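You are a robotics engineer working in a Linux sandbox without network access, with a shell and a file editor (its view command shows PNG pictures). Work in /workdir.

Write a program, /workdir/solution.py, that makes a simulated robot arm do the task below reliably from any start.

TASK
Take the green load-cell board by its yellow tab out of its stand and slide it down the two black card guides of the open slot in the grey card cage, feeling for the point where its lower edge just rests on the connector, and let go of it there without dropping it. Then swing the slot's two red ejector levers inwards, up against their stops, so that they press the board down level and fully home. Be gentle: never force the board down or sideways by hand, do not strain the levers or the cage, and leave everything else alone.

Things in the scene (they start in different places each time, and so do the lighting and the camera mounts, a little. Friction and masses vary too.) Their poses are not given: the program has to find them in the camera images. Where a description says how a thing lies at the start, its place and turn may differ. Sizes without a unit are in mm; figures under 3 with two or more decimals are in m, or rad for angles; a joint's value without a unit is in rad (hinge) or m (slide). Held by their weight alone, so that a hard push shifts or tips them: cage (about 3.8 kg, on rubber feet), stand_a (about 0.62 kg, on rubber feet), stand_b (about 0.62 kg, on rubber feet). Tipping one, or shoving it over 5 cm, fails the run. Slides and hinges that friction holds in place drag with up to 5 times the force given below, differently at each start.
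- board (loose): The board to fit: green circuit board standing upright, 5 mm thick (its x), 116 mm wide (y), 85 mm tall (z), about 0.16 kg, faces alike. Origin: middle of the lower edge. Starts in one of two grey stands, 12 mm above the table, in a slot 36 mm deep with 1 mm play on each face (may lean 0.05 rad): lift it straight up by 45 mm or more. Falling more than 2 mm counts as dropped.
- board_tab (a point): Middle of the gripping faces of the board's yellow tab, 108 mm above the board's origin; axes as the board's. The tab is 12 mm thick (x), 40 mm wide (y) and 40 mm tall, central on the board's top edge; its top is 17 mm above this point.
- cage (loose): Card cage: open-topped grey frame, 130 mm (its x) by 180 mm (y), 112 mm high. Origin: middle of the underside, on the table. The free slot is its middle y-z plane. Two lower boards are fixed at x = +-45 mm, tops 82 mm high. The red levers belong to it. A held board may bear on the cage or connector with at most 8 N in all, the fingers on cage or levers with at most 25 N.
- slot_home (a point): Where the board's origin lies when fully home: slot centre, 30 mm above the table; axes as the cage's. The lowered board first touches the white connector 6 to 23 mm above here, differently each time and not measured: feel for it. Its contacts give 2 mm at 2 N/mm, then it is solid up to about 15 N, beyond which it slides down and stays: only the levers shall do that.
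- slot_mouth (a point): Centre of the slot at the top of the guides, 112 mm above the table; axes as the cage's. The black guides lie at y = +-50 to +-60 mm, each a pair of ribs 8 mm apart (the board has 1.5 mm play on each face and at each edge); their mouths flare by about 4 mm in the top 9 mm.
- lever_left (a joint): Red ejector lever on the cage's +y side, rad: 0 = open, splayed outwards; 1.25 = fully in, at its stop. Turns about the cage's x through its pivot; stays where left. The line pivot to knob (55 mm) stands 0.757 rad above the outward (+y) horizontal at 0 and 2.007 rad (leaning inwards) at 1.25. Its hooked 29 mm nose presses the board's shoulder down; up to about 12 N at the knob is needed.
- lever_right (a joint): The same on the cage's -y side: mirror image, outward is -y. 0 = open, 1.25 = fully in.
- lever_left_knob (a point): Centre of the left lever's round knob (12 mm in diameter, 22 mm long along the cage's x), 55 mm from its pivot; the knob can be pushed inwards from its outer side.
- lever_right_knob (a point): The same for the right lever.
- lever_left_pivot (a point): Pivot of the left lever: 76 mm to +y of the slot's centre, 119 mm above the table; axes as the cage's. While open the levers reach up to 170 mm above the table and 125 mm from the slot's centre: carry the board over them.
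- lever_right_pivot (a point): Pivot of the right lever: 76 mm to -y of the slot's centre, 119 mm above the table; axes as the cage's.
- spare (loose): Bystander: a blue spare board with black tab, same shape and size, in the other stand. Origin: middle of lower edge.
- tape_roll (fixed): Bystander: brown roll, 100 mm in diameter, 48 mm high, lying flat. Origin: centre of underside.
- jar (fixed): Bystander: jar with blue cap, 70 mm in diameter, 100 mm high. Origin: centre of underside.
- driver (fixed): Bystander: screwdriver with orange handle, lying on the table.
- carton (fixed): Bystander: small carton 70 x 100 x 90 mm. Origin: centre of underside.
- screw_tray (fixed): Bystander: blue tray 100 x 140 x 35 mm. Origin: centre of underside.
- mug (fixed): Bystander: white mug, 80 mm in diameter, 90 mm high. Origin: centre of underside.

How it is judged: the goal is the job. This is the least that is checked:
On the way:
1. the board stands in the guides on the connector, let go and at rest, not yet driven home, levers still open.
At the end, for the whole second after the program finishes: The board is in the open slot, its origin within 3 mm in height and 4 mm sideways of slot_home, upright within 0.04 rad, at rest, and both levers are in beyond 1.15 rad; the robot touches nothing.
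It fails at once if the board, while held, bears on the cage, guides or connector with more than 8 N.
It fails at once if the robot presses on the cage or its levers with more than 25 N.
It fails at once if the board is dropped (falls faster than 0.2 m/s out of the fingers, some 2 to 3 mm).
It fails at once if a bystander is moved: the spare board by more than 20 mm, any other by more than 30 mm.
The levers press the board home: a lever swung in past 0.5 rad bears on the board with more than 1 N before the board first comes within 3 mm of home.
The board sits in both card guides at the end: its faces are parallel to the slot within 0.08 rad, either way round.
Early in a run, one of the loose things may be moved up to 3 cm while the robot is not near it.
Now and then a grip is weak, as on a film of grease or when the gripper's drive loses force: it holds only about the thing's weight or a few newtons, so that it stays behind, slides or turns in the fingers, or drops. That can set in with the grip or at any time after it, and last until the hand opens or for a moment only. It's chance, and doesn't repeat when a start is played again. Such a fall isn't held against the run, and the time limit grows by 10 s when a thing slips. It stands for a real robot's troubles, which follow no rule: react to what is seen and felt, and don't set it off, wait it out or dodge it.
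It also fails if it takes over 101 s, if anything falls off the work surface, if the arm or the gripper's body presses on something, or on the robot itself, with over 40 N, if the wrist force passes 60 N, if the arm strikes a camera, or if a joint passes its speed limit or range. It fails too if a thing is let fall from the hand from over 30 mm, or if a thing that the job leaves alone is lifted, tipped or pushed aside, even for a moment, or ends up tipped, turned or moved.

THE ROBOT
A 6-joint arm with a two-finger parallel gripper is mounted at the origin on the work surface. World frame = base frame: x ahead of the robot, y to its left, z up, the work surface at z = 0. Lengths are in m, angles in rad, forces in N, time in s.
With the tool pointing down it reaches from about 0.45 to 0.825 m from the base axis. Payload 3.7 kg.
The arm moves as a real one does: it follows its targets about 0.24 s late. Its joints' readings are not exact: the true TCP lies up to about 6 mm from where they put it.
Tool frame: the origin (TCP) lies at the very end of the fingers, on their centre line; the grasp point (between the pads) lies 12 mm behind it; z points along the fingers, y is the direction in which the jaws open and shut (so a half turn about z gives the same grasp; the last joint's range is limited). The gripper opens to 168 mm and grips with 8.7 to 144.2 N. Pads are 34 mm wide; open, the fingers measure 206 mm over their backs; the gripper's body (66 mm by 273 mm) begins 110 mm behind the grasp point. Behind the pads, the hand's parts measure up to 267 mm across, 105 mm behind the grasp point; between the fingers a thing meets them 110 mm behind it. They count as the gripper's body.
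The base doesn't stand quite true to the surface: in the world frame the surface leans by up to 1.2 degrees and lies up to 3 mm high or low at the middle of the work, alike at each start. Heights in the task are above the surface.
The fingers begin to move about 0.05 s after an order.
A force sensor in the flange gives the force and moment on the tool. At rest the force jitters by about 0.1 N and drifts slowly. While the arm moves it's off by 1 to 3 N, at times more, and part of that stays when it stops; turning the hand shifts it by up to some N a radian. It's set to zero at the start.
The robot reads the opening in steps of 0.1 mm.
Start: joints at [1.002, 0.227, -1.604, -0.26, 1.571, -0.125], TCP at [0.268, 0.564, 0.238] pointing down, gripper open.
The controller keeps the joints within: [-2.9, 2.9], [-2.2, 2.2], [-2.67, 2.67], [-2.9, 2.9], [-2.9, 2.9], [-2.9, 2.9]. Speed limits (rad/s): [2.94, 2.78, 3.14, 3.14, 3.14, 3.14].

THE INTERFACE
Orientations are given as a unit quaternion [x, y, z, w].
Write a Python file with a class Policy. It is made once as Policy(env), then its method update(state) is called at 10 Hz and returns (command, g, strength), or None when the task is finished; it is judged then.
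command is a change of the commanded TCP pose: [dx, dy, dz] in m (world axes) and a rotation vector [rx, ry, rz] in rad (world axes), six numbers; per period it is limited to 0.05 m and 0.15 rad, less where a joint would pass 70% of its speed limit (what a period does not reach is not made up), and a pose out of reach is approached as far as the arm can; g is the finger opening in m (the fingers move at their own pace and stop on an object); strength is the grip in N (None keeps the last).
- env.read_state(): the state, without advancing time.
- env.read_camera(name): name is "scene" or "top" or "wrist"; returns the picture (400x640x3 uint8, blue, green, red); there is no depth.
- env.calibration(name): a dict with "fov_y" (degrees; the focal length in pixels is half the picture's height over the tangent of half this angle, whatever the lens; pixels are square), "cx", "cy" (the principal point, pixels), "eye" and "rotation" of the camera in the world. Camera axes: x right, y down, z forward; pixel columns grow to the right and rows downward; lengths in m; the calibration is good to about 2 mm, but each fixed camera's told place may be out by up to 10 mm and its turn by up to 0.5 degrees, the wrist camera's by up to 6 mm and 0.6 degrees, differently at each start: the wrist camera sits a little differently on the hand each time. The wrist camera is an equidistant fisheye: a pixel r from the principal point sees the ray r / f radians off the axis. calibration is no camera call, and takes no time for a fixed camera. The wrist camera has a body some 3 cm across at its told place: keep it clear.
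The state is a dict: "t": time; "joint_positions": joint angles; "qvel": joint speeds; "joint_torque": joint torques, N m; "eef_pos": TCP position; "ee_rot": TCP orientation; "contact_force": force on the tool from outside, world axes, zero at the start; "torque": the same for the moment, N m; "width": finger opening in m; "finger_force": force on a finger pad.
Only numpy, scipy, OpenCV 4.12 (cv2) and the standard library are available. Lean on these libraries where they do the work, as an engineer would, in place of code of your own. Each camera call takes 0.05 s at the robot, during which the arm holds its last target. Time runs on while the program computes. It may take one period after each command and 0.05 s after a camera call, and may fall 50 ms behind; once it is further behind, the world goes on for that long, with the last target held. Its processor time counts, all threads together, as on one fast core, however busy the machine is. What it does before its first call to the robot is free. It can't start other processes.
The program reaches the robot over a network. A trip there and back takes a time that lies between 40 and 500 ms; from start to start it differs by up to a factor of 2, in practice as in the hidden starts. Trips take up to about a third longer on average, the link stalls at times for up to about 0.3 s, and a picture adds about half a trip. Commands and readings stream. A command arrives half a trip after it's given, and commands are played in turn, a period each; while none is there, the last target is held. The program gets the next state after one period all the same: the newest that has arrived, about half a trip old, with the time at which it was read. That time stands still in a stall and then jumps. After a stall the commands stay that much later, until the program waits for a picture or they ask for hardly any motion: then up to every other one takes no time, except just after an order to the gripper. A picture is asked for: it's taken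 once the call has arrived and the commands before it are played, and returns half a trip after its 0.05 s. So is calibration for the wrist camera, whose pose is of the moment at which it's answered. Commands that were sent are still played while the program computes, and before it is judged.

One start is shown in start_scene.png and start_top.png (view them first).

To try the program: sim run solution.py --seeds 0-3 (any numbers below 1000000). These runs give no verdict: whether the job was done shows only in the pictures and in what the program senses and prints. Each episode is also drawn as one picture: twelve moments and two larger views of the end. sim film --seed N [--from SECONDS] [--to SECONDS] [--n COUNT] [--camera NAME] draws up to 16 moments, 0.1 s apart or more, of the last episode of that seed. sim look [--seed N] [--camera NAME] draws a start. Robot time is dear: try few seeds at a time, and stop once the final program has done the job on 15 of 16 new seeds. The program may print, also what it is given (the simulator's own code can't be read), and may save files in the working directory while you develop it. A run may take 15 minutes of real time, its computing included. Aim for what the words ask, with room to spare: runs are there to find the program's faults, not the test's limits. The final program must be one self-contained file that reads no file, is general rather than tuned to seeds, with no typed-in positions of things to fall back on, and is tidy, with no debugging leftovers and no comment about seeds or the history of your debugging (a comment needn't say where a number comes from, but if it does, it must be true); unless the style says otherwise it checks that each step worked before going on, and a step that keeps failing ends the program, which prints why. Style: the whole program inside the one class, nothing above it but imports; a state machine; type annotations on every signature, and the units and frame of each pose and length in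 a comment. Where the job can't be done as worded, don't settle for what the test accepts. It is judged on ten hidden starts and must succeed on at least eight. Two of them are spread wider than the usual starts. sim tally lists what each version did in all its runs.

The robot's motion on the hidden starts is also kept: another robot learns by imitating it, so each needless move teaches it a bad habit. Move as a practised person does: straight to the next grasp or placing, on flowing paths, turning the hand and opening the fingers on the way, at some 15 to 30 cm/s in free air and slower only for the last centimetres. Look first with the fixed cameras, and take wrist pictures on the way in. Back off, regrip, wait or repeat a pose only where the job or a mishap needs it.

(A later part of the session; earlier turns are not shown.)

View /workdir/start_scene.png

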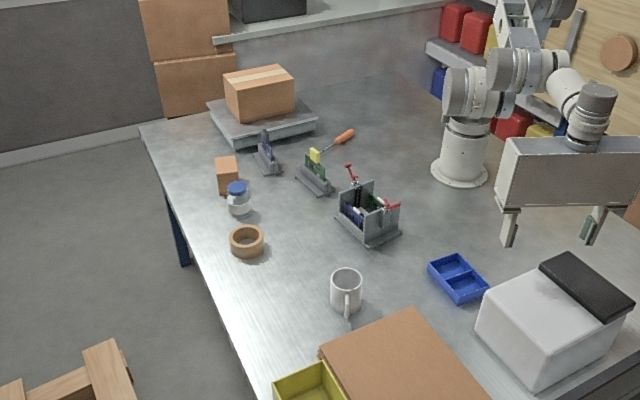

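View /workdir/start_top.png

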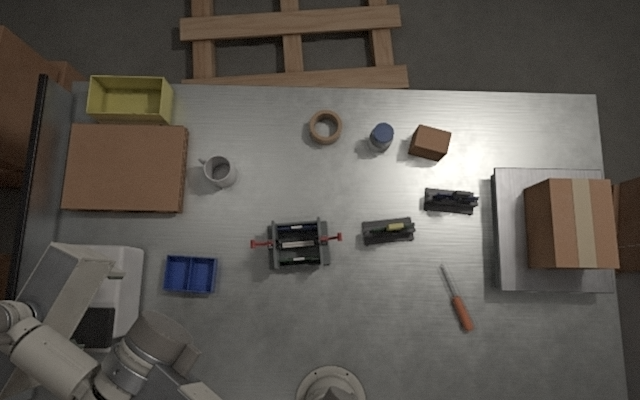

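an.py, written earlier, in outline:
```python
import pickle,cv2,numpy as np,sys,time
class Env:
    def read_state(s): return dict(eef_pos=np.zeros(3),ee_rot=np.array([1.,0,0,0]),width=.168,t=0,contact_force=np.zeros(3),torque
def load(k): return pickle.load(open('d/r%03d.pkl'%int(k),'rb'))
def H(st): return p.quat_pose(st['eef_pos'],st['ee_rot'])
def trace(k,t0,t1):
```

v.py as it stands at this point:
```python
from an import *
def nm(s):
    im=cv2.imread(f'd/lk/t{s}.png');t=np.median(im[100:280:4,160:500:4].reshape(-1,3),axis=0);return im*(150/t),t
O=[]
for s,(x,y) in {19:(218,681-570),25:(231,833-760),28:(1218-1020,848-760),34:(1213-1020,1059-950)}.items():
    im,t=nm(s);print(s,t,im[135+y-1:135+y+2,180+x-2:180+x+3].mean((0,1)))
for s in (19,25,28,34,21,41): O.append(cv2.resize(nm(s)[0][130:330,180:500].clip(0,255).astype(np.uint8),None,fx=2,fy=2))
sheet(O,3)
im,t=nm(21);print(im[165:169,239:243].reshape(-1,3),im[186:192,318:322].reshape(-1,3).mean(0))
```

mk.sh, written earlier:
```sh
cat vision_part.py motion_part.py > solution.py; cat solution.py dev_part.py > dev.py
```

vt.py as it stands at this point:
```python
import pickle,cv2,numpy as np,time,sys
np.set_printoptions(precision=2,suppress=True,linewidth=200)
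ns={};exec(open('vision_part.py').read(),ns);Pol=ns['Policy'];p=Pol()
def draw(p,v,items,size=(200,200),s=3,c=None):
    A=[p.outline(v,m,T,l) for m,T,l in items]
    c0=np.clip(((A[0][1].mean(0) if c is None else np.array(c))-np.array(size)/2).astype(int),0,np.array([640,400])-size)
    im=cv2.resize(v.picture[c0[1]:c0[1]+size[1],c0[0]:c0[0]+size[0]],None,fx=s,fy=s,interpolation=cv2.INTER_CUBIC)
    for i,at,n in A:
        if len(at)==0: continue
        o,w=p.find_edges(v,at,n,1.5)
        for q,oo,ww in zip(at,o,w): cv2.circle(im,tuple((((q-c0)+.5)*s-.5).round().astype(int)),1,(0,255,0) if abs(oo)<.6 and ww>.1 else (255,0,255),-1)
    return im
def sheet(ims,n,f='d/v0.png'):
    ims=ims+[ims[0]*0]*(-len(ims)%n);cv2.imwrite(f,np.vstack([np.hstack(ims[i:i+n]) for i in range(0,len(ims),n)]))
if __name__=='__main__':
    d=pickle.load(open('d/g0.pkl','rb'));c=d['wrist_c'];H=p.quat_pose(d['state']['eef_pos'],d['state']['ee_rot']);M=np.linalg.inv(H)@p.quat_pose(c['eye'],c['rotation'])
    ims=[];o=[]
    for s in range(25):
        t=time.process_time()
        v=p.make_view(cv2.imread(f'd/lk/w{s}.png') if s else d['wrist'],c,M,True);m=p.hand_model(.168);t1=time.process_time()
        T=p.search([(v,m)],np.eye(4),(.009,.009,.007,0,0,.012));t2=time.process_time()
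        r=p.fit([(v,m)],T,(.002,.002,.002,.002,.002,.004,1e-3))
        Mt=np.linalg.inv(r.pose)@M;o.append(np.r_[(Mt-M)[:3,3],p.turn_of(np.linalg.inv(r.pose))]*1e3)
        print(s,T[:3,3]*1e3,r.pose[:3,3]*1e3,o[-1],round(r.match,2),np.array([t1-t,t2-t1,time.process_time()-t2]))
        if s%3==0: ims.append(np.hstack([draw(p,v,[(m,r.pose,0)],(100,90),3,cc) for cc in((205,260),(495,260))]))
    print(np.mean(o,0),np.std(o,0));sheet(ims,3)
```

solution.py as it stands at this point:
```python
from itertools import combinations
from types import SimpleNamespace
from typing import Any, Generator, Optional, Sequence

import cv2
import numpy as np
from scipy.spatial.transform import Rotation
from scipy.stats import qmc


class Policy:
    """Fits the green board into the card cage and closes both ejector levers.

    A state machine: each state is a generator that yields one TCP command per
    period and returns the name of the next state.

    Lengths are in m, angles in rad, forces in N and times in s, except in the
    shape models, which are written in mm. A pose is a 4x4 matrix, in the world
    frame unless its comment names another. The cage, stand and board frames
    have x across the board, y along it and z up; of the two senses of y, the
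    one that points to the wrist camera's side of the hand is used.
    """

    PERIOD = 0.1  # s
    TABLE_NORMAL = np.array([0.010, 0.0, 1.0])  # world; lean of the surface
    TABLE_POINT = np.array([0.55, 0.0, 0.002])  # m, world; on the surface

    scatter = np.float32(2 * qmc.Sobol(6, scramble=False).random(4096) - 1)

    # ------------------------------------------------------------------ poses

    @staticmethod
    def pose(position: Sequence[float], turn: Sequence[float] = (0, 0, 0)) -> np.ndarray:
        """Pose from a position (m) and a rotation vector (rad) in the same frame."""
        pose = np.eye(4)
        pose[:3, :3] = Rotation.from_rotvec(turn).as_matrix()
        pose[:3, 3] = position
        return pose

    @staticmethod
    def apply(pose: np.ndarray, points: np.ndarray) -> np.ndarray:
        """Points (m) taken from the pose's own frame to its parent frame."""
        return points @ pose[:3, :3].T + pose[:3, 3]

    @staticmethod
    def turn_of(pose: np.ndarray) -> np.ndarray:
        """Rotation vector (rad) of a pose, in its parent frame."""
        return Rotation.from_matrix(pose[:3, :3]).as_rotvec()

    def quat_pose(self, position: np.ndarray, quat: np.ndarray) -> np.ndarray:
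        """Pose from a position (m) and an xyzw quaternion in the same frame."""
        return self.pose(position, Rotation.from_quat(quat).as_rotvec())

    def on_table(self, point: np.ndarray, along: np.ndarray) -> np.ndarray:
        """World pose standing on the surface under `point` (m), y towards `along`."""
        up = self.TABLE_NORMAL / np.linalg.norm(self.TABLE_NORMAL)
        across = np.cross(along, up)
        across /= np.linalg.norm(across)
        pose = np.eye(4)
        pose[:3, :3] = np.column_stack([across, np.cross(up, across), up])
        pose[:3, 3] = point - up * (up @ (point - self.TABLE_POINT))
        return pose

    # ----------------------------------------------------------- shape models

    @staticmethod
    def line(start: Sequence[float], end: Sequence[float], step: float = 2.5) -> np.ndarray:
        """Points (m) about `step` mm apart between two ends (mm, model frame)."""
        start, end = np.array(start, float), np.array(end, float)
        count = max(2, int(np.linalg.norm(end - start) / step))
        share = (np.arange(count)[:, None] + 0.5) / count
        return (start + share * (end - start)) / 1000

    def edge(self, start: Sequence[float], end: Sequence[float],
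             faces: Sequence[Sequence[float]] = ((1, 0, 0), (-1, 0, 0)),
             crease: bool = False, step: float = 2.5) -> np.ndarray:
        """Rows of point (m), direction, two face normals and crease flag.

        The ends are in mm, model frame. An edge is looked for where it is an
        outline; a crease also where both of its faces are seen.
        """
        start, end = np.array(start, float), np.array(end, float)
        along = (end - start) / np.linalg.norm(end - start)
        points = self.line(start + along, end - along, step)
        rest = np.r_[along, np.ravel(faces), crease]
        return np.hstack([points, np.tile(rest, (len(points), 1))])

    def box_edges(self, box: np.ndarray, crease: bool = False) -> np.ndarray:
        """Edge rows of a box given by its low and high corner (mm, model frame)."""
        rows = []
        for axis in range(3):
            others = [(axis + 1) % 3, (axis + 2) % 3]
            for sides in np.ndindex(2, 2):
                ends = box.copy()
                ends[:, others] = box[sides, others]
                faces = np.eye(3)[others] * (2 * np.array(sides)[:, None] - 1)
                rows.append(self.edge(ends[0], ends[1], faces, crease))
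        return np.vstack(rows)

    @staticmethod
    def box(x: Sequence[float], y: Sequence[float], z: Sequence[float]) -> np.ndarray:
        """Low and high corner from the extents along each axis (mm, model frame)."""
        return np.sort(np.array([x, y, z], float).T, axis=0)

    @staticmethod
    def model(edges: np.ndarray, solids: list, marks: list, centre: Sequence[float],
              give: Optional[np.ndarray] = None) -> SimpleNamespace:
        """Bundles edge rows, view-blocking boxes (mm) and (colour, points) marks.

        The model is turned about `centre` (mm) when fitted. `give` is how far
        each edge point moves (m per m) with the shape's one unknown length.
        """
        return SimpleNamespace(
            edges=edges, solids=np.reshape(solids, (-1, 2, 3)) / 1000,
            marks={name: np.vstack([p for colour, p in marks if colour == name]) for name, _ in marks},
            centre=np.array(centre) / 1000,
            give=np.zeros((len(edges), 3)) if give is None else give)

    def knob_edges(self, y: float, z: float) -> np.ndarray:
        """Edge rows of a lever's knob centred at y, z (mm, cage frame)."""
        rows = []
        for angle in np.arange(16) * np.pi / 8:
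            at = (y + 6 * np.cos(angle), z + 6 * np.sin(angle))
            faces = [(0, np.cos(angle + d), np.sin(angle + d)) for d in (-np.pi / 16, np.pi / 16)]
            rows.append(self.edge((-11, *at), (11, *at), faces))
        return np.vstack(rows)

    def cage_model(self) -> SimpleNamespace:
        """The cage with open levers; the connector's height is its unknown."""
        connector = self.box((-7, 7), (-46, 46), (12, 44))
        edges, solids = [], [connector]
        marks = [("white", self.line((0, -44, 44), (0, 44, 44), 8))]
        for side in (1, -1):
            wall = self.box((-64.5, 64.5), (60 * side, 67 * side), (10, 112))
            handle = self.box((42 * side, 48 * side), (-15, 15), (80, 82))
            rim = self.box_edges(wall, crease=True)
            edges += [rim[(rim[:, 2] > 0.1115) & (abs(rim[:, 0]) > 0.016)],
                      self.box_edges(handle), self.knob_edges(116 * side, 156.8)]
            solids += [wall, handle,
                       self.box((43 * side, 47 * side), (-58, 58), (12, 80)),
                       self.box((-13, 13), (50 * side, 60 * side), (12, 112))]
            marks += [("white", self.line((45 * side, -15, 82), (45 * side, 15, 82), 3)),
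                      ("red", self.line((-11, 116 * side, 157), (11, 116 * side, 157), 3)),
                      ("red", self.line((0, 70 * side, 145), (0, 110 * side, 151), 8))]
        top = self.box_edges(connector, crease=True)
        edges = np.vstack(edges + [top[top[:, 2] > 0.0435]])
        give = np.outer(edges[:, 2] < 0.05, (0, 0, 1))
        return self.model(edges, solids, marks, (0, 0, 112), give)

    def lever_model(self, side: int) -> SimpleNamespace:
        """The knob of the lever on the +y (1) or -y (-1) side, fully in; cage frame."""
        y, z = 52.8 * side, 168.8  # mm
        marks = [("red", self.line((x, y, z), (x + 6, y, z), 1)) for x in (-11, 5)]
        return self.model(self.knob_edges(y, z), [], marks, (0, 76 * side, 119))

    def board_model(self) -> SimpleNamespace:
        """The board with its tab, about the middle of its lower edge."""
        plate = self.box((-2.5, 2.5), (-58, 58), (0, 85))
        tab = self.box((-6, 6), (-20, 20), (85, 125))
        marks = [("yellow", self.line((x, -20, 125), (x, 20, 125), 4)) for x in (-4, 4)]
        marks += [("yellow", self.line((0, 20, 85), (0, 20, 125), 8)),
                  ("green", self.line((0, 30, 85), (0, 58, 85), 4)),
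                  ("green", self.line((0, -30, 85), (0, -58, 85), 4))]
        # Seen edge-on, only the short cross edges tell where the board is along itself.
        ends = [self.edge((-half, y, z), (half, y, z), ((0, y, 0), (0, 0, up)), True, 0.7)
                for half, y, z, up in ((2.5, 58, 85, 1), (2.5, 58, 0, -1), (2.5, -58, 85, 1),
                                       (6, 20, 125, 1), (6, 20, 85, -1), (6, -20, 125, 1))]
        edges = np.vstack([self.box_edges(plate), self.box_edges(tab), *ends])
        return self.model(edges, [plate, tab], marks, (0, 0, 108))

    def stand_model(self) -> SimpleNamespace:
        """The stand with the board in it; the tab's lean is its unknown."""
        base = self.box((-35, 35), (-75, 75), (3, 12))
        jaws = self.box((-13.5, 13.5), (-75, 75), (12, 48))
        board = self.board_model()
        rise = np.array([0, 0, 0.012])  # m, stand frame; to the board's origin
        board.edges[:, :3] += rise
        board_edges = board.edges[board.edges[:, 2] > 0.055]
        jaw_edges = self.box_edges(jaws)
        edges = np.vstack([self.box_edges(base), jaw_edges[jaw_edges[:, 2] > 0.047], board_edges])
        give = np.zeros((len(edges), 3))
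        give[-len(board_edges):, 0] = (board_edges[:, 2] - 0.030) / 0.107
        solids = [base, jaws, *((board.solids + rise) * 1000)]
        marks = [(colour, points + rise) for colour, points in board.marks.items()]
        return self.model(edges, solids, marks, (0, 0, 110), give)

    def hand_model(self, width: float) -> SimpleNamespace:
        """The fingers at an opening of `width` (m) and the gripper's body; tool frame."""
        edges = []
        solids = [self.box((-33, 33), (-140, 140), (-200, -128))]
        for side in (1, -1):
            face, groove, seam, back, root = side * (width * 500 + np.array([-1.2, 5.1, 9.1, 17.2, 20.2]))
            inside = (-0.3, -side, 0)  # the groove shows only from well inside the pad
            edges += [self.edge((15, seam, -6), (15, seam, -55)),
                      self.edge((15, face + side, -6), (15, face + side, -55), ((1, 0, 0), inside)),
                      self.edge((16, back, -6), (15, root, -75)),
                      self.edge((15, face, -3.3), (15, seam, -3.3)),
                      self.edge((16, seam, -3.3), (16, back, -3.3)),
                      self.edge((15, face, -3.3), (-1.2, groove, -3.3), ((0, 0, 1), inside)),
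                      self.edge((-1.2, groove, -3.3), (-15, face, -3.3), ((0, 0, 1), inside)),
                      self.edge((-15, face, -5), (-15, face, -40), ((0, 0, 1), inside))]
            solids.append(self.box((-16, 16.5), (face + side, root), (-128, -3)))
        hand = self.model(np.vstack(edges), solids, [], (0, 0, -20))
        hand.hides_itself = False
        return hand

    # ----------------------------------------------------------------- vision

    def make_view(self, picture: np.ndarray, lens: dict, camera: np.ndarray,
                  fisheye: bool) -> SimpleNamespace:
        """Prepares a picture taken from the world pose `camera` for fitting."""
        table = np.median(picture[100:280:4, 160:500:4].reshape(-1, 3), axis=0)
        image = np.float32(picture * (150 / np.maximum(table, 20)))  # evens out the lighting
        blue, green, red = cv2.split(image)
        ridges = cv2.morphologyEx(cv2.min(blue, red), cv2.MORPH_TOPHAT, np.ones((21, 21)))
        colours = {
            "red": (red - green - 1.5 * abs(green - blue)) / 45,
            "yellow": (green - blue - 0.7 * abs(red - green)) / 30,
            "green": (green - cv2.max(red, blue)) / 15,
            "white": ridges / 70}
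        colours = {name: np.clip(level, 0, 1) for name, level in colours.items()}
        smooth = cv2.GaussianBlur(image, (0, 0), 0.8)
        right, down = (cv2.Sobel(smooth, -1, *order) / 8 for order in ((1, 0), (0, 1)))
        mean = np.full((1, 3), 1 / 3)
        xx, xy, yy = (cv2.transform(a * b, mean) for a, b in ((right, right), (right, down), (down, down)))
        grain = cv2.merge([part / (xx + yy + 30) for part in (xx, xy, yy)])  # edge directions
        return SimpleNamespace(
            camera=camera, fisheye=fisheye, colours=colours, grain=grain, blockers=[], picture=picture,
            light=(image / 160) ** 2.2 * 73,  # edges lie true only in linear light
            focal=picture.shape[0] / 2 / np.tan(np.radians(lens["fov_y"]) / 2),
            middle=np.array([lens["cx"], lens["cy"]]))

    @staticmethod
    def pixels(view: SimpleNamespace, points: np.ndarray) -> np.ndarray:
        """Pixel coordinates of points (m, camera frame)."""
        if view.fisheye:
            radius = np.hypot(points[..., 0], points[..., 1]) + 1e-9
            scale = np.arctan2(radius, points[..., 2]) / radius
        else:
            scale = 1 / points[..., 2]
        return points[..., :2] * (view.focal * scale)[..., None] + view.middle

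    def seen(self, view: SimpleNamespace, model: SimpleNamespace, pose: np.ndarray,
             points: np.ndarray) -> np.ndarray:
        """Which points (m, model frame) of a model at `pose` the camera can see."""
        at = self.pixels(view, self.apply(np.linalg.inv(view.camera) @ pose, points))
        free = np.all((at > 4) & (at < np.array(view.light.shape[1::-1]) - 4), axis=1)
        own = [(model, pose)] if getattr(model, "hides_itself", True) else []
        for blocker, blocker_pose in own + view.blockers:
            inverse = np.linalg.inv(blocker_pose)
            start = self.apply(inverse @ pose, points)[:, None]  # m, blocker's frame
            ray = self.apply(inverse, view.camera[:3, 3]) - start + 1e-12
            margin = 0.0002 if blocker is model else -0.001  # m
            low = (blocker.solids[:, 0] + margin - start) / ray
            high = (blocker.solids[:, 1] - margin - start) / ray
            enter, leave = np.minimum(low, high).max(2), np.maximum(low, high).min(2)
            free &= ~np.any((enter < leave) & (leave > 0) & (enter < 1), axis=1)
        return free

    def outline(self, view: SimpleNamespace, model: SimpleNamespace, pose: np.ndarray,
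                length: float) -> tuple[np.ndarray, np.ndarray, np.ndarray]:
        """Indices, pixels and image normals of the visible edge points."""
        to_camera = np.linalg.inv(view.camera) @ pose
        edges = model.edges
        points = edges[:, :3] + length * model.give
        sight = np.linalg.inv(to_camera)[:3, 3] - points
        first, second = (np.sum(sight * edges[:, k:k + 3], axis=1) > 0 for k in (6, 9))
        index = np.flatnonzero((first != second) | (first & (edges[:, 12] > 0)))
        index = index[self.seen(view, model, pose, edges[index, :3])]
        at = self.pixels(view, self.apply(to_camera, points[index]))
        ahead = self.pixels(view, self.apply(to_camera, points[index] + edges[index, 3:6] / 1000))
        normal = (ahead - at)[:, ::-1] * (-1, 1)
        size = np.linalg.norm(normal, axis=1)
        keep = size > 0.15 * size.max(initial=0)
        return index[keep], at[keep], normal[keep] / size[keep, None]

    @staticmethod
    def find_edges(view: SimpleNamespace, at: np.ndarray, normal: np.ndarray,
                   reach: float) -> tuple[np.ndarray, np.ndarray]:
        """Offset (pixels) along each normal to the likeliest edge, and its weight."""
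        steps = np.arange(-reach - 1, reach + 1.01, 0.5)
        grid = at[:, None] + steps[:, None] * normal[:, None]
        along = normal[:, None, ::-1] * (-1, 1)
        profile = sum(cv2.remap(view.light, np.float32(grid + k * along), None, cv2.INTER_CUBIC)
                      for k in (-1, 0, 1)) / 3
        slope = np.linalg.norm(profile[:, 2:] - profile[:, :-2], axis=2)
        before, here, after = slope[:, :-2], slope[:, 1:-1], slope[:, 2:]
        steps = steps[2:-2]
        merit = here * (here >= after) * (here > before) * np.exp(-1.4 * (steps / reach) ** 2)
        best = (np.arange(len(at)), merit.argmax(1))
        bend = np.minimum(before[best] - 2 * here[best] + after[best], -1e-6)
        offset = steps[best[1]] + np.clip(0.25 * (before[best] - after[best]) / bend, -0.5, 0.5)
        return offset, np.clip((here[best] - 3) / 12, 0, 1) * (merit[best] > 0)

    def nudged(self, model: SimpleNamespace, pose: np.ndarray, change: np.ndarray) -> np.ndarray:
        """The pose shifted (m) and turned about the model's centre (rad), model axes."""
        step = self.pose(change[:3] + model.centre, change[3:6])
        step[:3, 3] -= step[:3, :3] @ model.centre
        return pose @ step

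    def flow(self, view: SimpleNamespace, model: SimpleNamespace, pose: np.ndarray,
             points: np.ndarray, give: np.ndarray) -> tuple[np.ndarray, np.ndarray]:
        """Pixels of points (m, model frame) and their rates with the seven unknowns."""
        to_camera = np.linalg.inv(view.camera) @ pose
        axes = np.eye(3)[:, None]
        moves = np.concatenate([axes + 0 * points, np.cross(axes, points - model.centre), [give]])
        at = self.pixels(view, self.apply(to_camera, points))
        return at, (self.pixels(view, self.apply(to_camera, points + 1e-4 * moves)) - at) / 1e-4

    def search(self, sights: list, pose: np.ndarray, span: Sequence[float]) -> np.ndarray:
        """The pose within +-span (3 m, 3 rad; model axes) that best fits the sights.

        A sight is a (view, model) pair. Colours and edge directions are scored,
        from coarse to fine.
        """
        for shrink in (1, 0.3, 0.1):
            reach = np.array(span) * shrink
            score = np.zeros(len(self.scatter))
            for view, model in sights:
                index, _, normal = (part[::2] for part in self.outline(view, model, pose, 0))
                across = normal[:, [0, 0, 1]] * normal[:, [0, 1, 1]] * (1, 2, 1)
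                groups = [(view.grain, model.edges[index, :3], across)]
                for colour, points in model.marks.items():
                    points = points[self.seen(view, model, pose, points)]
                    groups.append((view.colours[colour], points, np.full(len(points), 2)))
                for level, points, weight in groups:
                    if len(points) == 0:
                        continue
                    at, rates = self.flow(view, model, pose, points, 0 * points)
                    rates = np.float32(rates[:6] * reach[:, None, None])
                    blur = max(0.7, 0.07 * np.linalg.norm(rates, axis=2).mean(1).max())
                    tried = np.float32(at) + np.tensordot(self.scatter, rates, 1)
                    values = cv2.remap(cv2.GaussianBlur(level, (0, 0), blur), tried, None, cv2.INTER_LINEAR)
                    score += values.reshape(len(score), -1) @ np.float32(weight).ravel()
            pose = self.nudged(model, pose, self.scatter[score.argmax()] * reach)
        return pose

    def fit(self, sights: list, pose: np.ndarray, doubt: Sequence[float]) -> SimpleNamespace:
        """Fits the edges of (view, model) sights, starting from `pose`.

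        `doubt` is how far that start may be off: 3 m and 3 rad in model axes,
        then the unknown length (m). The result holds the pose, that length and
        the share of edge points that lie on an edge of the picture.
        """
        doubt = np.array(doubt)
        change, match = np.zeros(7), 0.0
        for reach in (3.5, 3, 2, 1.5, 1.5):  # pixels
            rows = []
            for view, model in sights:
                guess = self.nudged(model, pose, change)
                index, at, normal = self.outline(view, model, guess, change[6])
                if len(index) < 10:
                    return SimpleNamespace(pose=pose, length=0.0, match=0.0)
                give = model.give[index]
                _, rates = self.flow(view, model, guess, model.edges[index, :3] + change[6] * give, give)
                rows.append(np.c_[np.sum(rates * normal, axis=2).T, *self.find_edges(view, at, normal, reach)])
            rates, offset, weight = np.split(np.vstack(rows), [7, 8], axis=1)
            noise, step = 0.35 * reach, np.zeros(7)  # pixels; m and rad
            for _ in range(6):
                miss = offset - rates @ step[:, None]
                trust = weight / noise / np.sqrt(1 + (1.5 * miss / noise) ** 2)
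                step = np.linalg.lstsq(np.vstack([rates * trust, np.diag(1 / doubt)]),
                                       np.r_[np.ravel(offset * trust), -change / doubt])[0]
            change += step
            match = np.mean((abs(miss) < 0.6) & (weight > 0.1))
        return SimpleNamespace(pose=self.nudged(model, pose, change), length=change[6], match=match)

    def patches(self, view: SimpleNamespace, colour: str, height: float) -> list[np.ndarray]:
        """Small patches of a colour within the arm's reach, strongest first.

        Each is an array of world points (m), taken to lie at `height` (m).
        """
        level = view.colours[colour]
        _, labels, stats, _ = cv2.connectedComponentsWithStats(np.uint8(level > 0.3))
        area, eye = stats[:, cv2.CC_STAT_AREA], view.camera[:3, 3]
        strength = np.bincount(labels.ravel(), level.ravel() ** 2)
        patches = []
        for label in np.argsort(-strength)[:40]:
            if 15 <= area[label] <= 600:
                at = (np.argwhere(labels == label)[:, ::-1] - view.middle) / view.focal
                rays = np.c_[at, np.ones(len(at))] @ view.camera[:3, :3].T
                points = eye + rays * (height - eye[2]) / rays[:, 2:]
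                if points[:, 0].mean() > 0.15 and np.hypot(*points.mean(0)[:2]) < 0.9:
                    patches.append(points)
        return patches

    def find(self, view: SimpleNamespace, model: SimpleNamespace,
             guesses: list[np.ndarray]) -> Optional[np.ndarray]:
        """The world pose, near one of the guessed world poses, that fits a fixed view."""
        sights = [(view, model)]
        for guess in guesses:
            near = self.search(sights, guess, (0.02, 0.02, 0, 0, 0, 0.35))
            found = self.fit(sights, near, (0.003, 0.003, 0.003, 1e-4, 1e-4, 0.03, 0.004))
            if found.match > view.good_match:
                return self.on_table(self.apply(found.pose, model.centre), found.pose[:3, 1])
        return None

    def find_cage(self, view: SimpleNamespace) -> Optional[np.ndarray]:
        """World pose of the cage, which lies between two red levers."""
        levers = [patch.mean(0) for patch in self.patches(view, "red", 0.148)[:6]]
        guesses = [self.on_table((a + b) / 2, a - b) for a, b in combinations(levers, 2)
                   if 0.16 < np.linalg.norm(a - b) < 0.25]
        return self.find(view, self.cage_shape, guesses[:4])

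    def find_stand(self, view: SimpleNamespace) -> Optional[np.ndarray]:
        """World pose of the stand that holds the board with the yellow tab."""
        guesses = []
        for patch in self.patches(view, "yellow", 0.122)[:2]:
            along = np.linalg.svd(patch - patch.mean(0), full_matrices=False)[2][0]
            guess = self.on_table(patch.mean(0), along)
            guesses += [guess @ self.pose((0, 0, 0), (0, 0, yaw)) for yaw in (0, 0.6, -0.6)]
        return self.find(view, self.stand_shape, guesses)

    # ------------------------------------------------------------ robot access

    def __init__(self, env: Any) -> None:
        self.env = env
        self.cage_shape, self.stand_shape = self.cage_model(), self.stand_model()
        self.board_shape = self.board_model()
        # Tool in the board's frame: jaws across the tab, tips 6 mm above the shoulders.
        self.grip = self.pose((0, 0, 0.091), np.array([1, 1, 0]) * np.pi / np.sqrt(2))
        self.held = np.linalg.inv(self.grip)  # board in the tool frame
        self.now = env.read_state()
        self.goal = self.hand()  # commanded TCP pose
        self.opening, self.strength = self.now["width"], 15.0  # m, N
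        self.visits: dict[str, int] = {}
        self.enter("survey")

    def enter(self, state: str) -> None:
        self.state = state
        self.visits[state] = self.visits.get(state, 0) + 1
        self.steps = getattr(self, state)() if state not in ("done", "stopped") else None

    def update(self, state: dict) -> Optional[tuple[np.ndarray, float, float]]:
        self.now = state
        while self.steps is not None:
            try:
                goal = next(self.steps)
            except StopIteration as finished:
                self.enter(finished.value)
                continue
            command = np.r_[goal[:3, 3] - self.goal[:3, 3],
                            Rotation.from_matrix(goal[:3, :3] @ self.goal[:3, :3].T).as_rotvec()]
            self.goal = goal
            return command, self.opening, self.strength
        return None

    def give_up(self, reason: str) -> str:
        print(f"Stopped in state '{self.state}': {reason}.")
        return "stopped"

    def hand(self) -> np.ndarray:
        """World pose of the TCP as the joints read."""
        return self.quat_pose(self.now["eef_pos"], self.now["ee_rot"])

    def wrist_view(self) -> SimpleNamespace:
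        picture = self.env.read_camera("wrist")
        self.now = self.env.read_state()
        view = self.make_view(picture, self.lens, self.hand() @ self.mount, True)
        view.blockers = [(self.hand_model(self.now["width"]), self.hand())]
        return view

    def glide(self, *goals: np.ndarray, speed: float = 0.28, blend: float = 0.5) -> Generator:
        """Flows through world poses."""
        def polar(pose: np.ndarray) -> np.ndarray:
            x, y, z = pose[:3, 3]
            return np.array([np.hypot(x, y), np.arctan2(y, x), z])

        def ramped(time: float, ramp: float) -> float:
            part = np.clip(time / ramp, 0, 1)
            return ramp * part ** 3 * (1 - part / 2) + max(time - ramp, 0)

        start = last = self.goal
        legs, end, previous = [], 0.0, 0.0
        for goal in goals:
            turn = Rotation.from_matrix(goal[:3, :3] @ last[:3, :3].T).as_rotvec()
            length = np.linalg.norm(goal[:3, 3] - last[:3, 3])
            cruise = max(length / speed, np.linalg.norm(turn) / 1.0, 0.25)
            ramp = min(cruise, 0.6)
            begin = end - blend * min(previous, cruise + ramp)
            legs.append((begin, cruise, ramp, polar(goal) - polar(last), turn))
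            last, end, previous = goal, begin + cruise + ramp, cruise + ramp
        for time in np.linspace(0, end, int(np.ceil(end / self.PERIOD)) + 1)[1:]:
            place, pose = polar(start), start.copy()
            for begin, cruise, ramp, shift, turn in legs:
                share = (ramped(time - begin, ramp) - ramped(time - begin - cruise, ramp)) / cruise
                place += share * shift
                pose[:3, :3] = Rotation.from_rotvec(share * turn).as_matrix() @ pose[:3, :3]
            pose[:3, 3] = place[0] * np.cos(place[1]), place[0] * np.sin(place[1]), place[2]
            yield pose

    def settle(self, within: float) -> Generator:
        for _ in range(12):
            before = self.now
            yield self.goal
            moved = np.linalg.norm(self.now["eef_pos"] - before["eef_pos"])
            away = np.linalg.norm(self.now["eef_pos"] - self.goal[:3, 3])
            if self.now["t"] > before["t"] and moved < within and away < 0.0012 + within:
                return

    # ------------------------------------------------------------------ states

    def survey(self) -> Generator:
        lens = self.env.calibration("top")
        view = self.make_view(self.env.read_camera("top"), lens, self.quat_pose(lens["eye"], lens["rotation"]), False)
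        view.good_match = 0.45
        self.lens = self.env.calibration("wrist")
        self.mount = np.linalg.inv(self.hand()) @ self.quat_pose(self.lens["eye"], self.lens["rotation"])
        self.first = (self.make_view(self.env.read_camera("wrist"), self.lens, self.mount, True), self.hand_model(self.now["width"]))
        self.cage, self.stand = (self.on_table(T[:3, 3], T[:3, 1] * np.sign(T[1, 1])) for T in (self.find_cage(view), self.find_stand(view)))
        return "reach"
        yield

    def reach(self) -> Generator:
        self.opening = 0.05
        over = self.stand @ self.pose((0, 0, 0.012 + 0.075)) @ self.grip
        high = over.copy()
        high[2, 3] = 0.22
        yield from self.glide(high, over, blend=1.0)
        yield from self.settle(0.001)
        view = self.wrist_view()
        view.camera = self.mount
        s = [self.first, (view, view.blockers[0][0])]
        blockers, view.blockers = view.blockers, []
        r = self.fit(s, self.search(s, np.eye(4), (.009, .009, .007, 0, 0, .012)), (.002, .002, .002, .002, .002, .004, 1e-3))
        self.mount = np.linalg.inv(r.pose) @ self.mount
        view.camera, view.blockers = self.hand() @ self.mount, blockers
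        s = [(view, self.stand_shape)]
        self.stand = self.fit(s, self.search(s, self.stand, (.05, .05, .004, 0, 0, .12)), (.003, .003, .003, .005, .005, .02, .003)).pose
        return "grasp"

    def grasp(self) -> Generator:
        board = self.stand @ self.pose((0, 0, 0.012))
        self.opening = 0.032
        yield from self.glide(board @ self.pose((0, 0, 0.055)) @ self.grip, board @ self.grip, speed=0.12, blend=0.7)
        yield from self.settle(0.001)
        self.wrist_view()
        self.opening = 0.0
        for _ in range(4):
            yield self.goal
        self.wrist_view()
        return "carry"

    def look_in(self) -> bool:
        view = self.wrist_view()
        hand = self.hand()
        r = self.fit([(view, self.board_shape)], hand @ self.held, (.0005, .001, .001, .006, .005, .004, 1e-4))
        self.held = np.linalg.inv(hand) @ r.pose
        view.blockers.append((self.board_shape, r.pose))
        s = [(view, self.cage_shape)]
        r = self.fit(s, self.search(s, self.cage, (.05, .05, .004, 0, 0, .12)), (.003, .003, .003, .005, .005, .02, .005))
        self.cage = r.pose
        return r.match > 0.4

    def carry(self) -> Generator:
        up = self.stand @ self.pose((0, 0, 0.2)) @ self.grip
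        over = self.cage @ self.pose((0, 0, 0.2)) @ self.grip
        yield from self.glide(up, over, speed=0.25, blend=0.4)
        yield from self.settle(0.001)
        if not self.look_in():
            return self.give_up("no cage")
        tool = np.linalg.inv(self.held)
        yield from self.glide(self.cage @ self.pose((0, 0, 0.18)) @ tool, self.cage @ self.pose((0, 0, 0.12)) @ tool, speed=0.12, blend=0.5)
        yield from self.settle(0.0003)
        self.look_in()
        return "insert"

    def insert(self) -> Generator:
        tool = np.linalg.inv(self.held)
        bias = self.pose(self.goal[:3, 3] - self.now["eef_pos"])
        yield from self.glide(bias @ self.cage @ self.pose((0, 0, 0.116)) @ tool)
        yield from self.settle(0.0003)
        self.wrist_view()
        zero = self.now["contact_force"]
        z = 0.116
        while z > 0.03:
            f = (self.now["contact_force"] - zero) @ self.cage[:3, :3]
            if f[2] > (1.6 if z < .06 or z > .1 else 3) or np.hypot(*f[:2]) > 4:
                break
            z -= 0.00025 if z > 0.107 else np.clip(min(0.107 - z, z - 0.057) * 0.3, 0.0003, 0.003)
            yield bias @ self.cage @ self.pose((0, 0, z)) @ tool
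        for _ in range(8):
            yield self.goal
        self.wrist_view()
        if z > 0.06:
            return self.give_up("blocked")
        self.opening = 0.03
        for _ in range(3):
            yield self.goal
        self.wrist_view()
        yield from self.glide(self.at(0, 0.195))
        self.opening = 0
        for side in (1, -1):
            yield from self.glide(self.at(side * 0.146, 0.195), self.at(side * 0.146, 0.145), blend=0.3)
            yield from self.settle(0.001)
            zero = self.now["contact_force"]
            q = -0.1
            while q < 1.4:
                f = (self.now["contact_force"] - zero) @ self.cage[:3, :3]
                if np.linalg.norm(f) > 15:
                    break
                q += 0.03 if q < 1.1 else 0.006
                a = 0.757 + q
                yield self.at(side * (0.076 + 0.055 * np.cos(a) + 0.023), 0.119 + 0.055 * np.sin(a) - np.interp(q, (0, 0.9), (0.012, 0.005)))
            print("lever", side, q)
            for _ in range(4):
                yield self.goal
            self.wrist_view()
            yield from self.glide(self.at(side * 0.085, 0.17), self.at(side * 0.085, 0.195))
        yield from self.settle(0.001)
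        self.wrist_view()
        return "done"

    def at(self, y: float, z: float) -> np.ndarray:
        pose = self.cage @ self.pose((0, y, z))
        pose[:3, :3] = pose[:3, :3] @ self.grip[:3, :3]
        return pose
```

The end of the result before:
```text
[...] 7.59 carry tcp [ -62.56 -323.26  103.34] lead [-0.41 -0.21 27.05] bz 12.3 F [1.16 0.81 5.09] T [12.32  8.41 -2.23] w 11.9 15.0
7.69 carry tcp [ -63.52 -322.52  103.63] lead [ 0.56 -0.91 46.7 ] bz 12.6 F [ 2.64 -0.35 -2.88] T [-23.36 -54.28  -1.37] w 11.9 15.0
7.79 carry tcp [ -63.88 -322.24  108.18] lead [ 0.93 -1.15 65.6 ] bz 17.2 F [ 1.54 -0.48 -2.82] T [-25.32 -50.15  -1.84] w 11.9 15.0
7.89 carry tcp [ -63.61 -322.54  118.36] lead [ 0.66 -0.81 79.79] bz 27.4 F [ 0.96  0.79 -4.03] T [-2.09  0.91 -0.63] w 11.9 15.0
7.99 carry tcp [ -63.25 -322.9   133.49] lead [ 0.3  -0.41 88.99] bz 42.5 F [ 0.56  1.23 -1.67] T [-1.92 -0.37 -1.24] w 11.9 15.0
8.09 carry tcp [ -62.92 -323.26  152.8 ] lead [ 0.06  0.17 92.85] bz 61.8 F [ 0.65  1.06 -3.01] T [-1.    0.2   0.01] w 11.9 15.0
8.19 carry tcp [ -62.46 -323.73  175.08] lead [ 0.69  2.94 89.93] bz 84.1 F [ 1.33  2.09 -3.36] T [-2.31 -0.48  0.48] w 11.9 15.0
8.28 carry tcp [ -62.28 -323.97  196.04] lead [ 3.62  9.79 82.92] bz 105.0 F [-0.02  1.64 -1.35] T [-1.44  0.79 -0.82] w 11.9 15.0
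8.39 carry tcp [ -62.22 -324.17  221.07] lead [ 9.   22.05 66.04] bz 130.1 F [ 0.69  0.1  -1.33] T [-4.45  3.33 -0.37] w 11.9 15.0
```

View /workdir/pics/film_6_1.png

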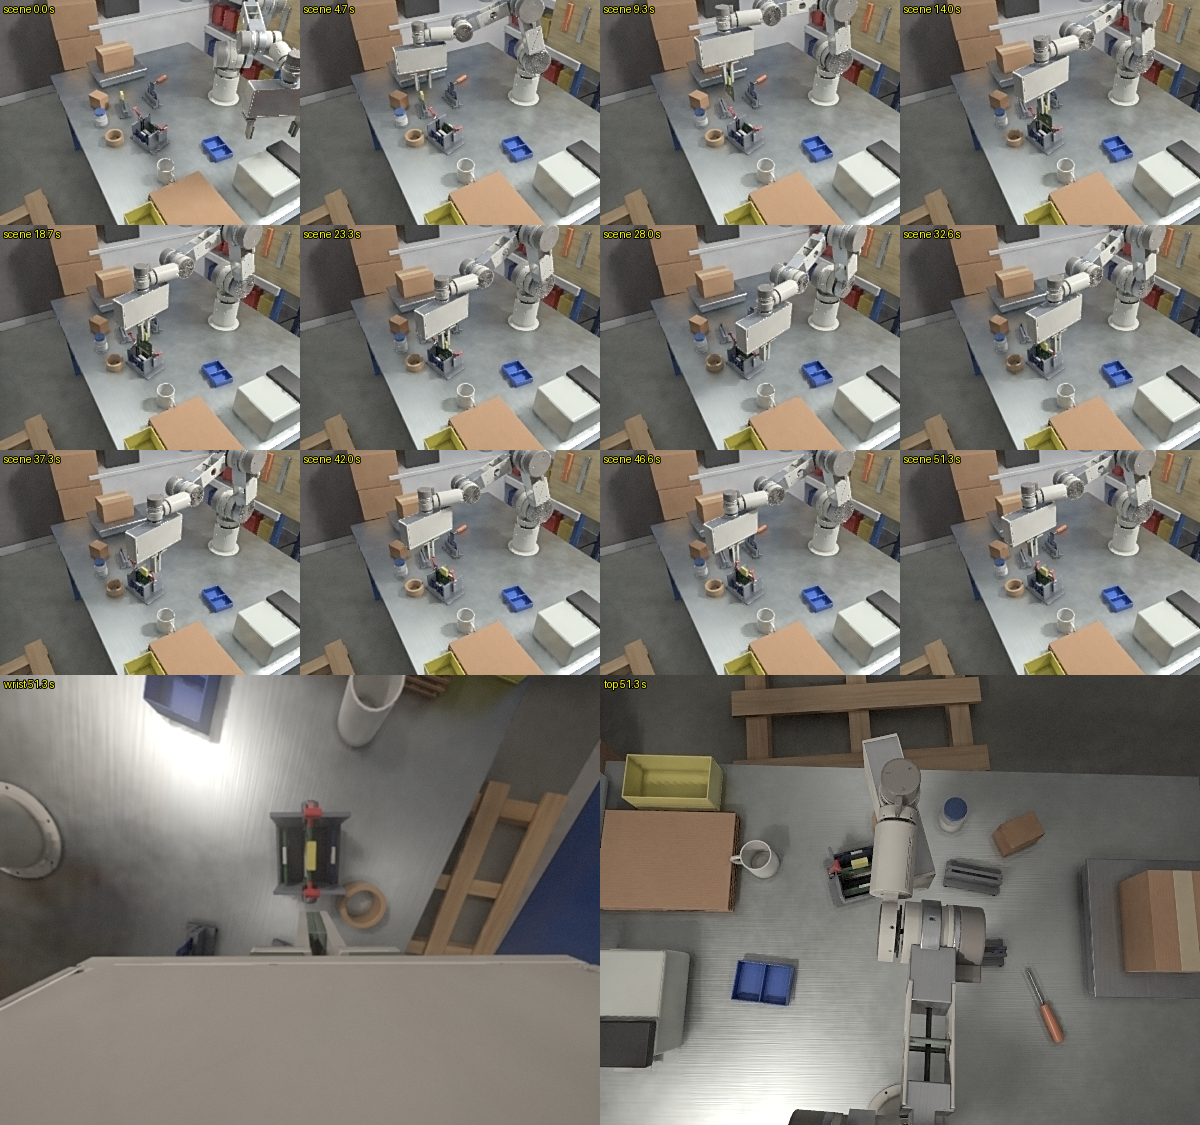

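```bash
cd /workdir; python3 - <<'E'
s=open('vision_part.py').read()
s=s.replace("self.box_edges(handle), self.knob_edges(116 * side, 156.8)]","self.box_edges(handle)]")
open('vision_part.py','w').write(s)
E
sh mk.sh; cat > v.py <<'E'
from an import *
P,L,F=load(1);ims=[]
C=L[-1]['cage']
for i in (5,6,7,8,9,10,11,12):
    q=P[i];h=H(q['st']);v=p.make_view(q['im'],q['c'],h@q['mount'],True);v.blockers=[(p.hand_model(q['st']['width']),h)]
    b=h@q['held'] if i<10 else C@p.pose((0,0,.03))
    rb=p.fit([(v,p.board_shape)],b,(.002,.002,.003,.01,.01,.01,1e-4));v.blockers.append((p.board_shape,rb.pose))
    r=p.fit([(v,p.cage_shape)],C,(.003,.003,.003,.005,.005,.02,.005));d=np.linalg.inv(C)@r.pose;e=np.linalg.inv(r.pose)@rb.pose
    print(i,'cage',p.apply(d,np.array([0,0,.112]))*1e3,p.turn_of(d)*1e3,round(r.match,2),'board',e[:3,3]*1e3,p.turn_of(e)*1e3,round(rb.match,2),'tcp',(np.linalg.inv(r.pose)@h)[:3,3]*1e3)
    it=[(p.cage_shape,r.pose,r.length),(p.board_shape,rb.pose,0)]
    if i>10:
      for sd in(1,-1):
        m=p.lever_model(sd);k=p.fit([(v,m)],p.search([(v,m)],r.pose,(0,0,0,.25,0,0)),(1e-4,1e-4,1e-4,.05,1e-4,1e-4,1e-4));print('  lever',1.25+sd*p.turn_of(np.linalg.inv(r.pose)@k.pose)[0],k.match);it.append((m,k.pose,0))
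    if i in(6,9,11,12): ims.append(draw(p,v,it,(200,260),3,(348,150)))
sheet(ims,4)
E
python3 v.py
```

View /workdir/d/v0.png

```text
5 cage [ -0.56  -0.44 111.99] [ 0.12 -1.4   0.81] 0.82 board [-21.09  35.69 201.  ] [7.43 3.04 6.17] 0.88 tcp [-20.38  34.5  290.41]
6 cage [  0.01   0.08 112.21] [-0.36  0.24  0.29] 0.85 board [ -0.29  -0.27 120.64] [-0.92 -1.51 -3.58] 0.88 tcp [ -0.01  -0.36 211.2 ]
7 cage [  0.19   0.11 112.39] [ 1.69  1.19 -0.82] 0.91 board [ -0.35  -0.46 114.65] [-1.92 -0.59 -4.4 ] 0.87 tcp [ -0.02  -0.17 205.93]
8 cage [  0.53   0.56 112.35] [-2.22 -1.57 -2.2 ] 0.71 board [-0.35 -2.32 44.76] [-18.07  -2.86  -2.31] 0.84 tcp [ -0.15  -0.8  136.39]
9 cage [  0.63   0.68 112.83] [-2.17  0.6  -1.29] 0.76 board [-0.56 -2.19 43.51] [-8.    5.08 12.32] 0.64 tcp [ -0.58  -0.86 135.47]
10 cage [  0.14   0.16 112.  ] [-1.62  1.36  1.07] 0.65 board [ 0.4   2.77 28.56] [ 6.74 -2.18 -1.45] 0.35 tcp [  0.99  76.29 165.54]
11 cage [  0.83   0.45 110.86] [-0.41  3.46  1.14] 0.83 board [-0.13  0.42 28.39] [7.8 1.  0.6] 0.7 tcp [ -0.39 -73.13 164.02]
  lever 1.242786312130113 0.6875
  lever 1.2642333984375 0.0
12 cage [  0.66   0.06 111.12] [ 0.63  2.93 -0.72] 0.86 board [-0.78 -0.35 30.41] [-1.37  4.01  2.27] 0.88 tcp [ -0.66 -84.55 195.82]
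  lever 1.247709539224407 0.6875
  lever 1.2590746215503095 0.75
```

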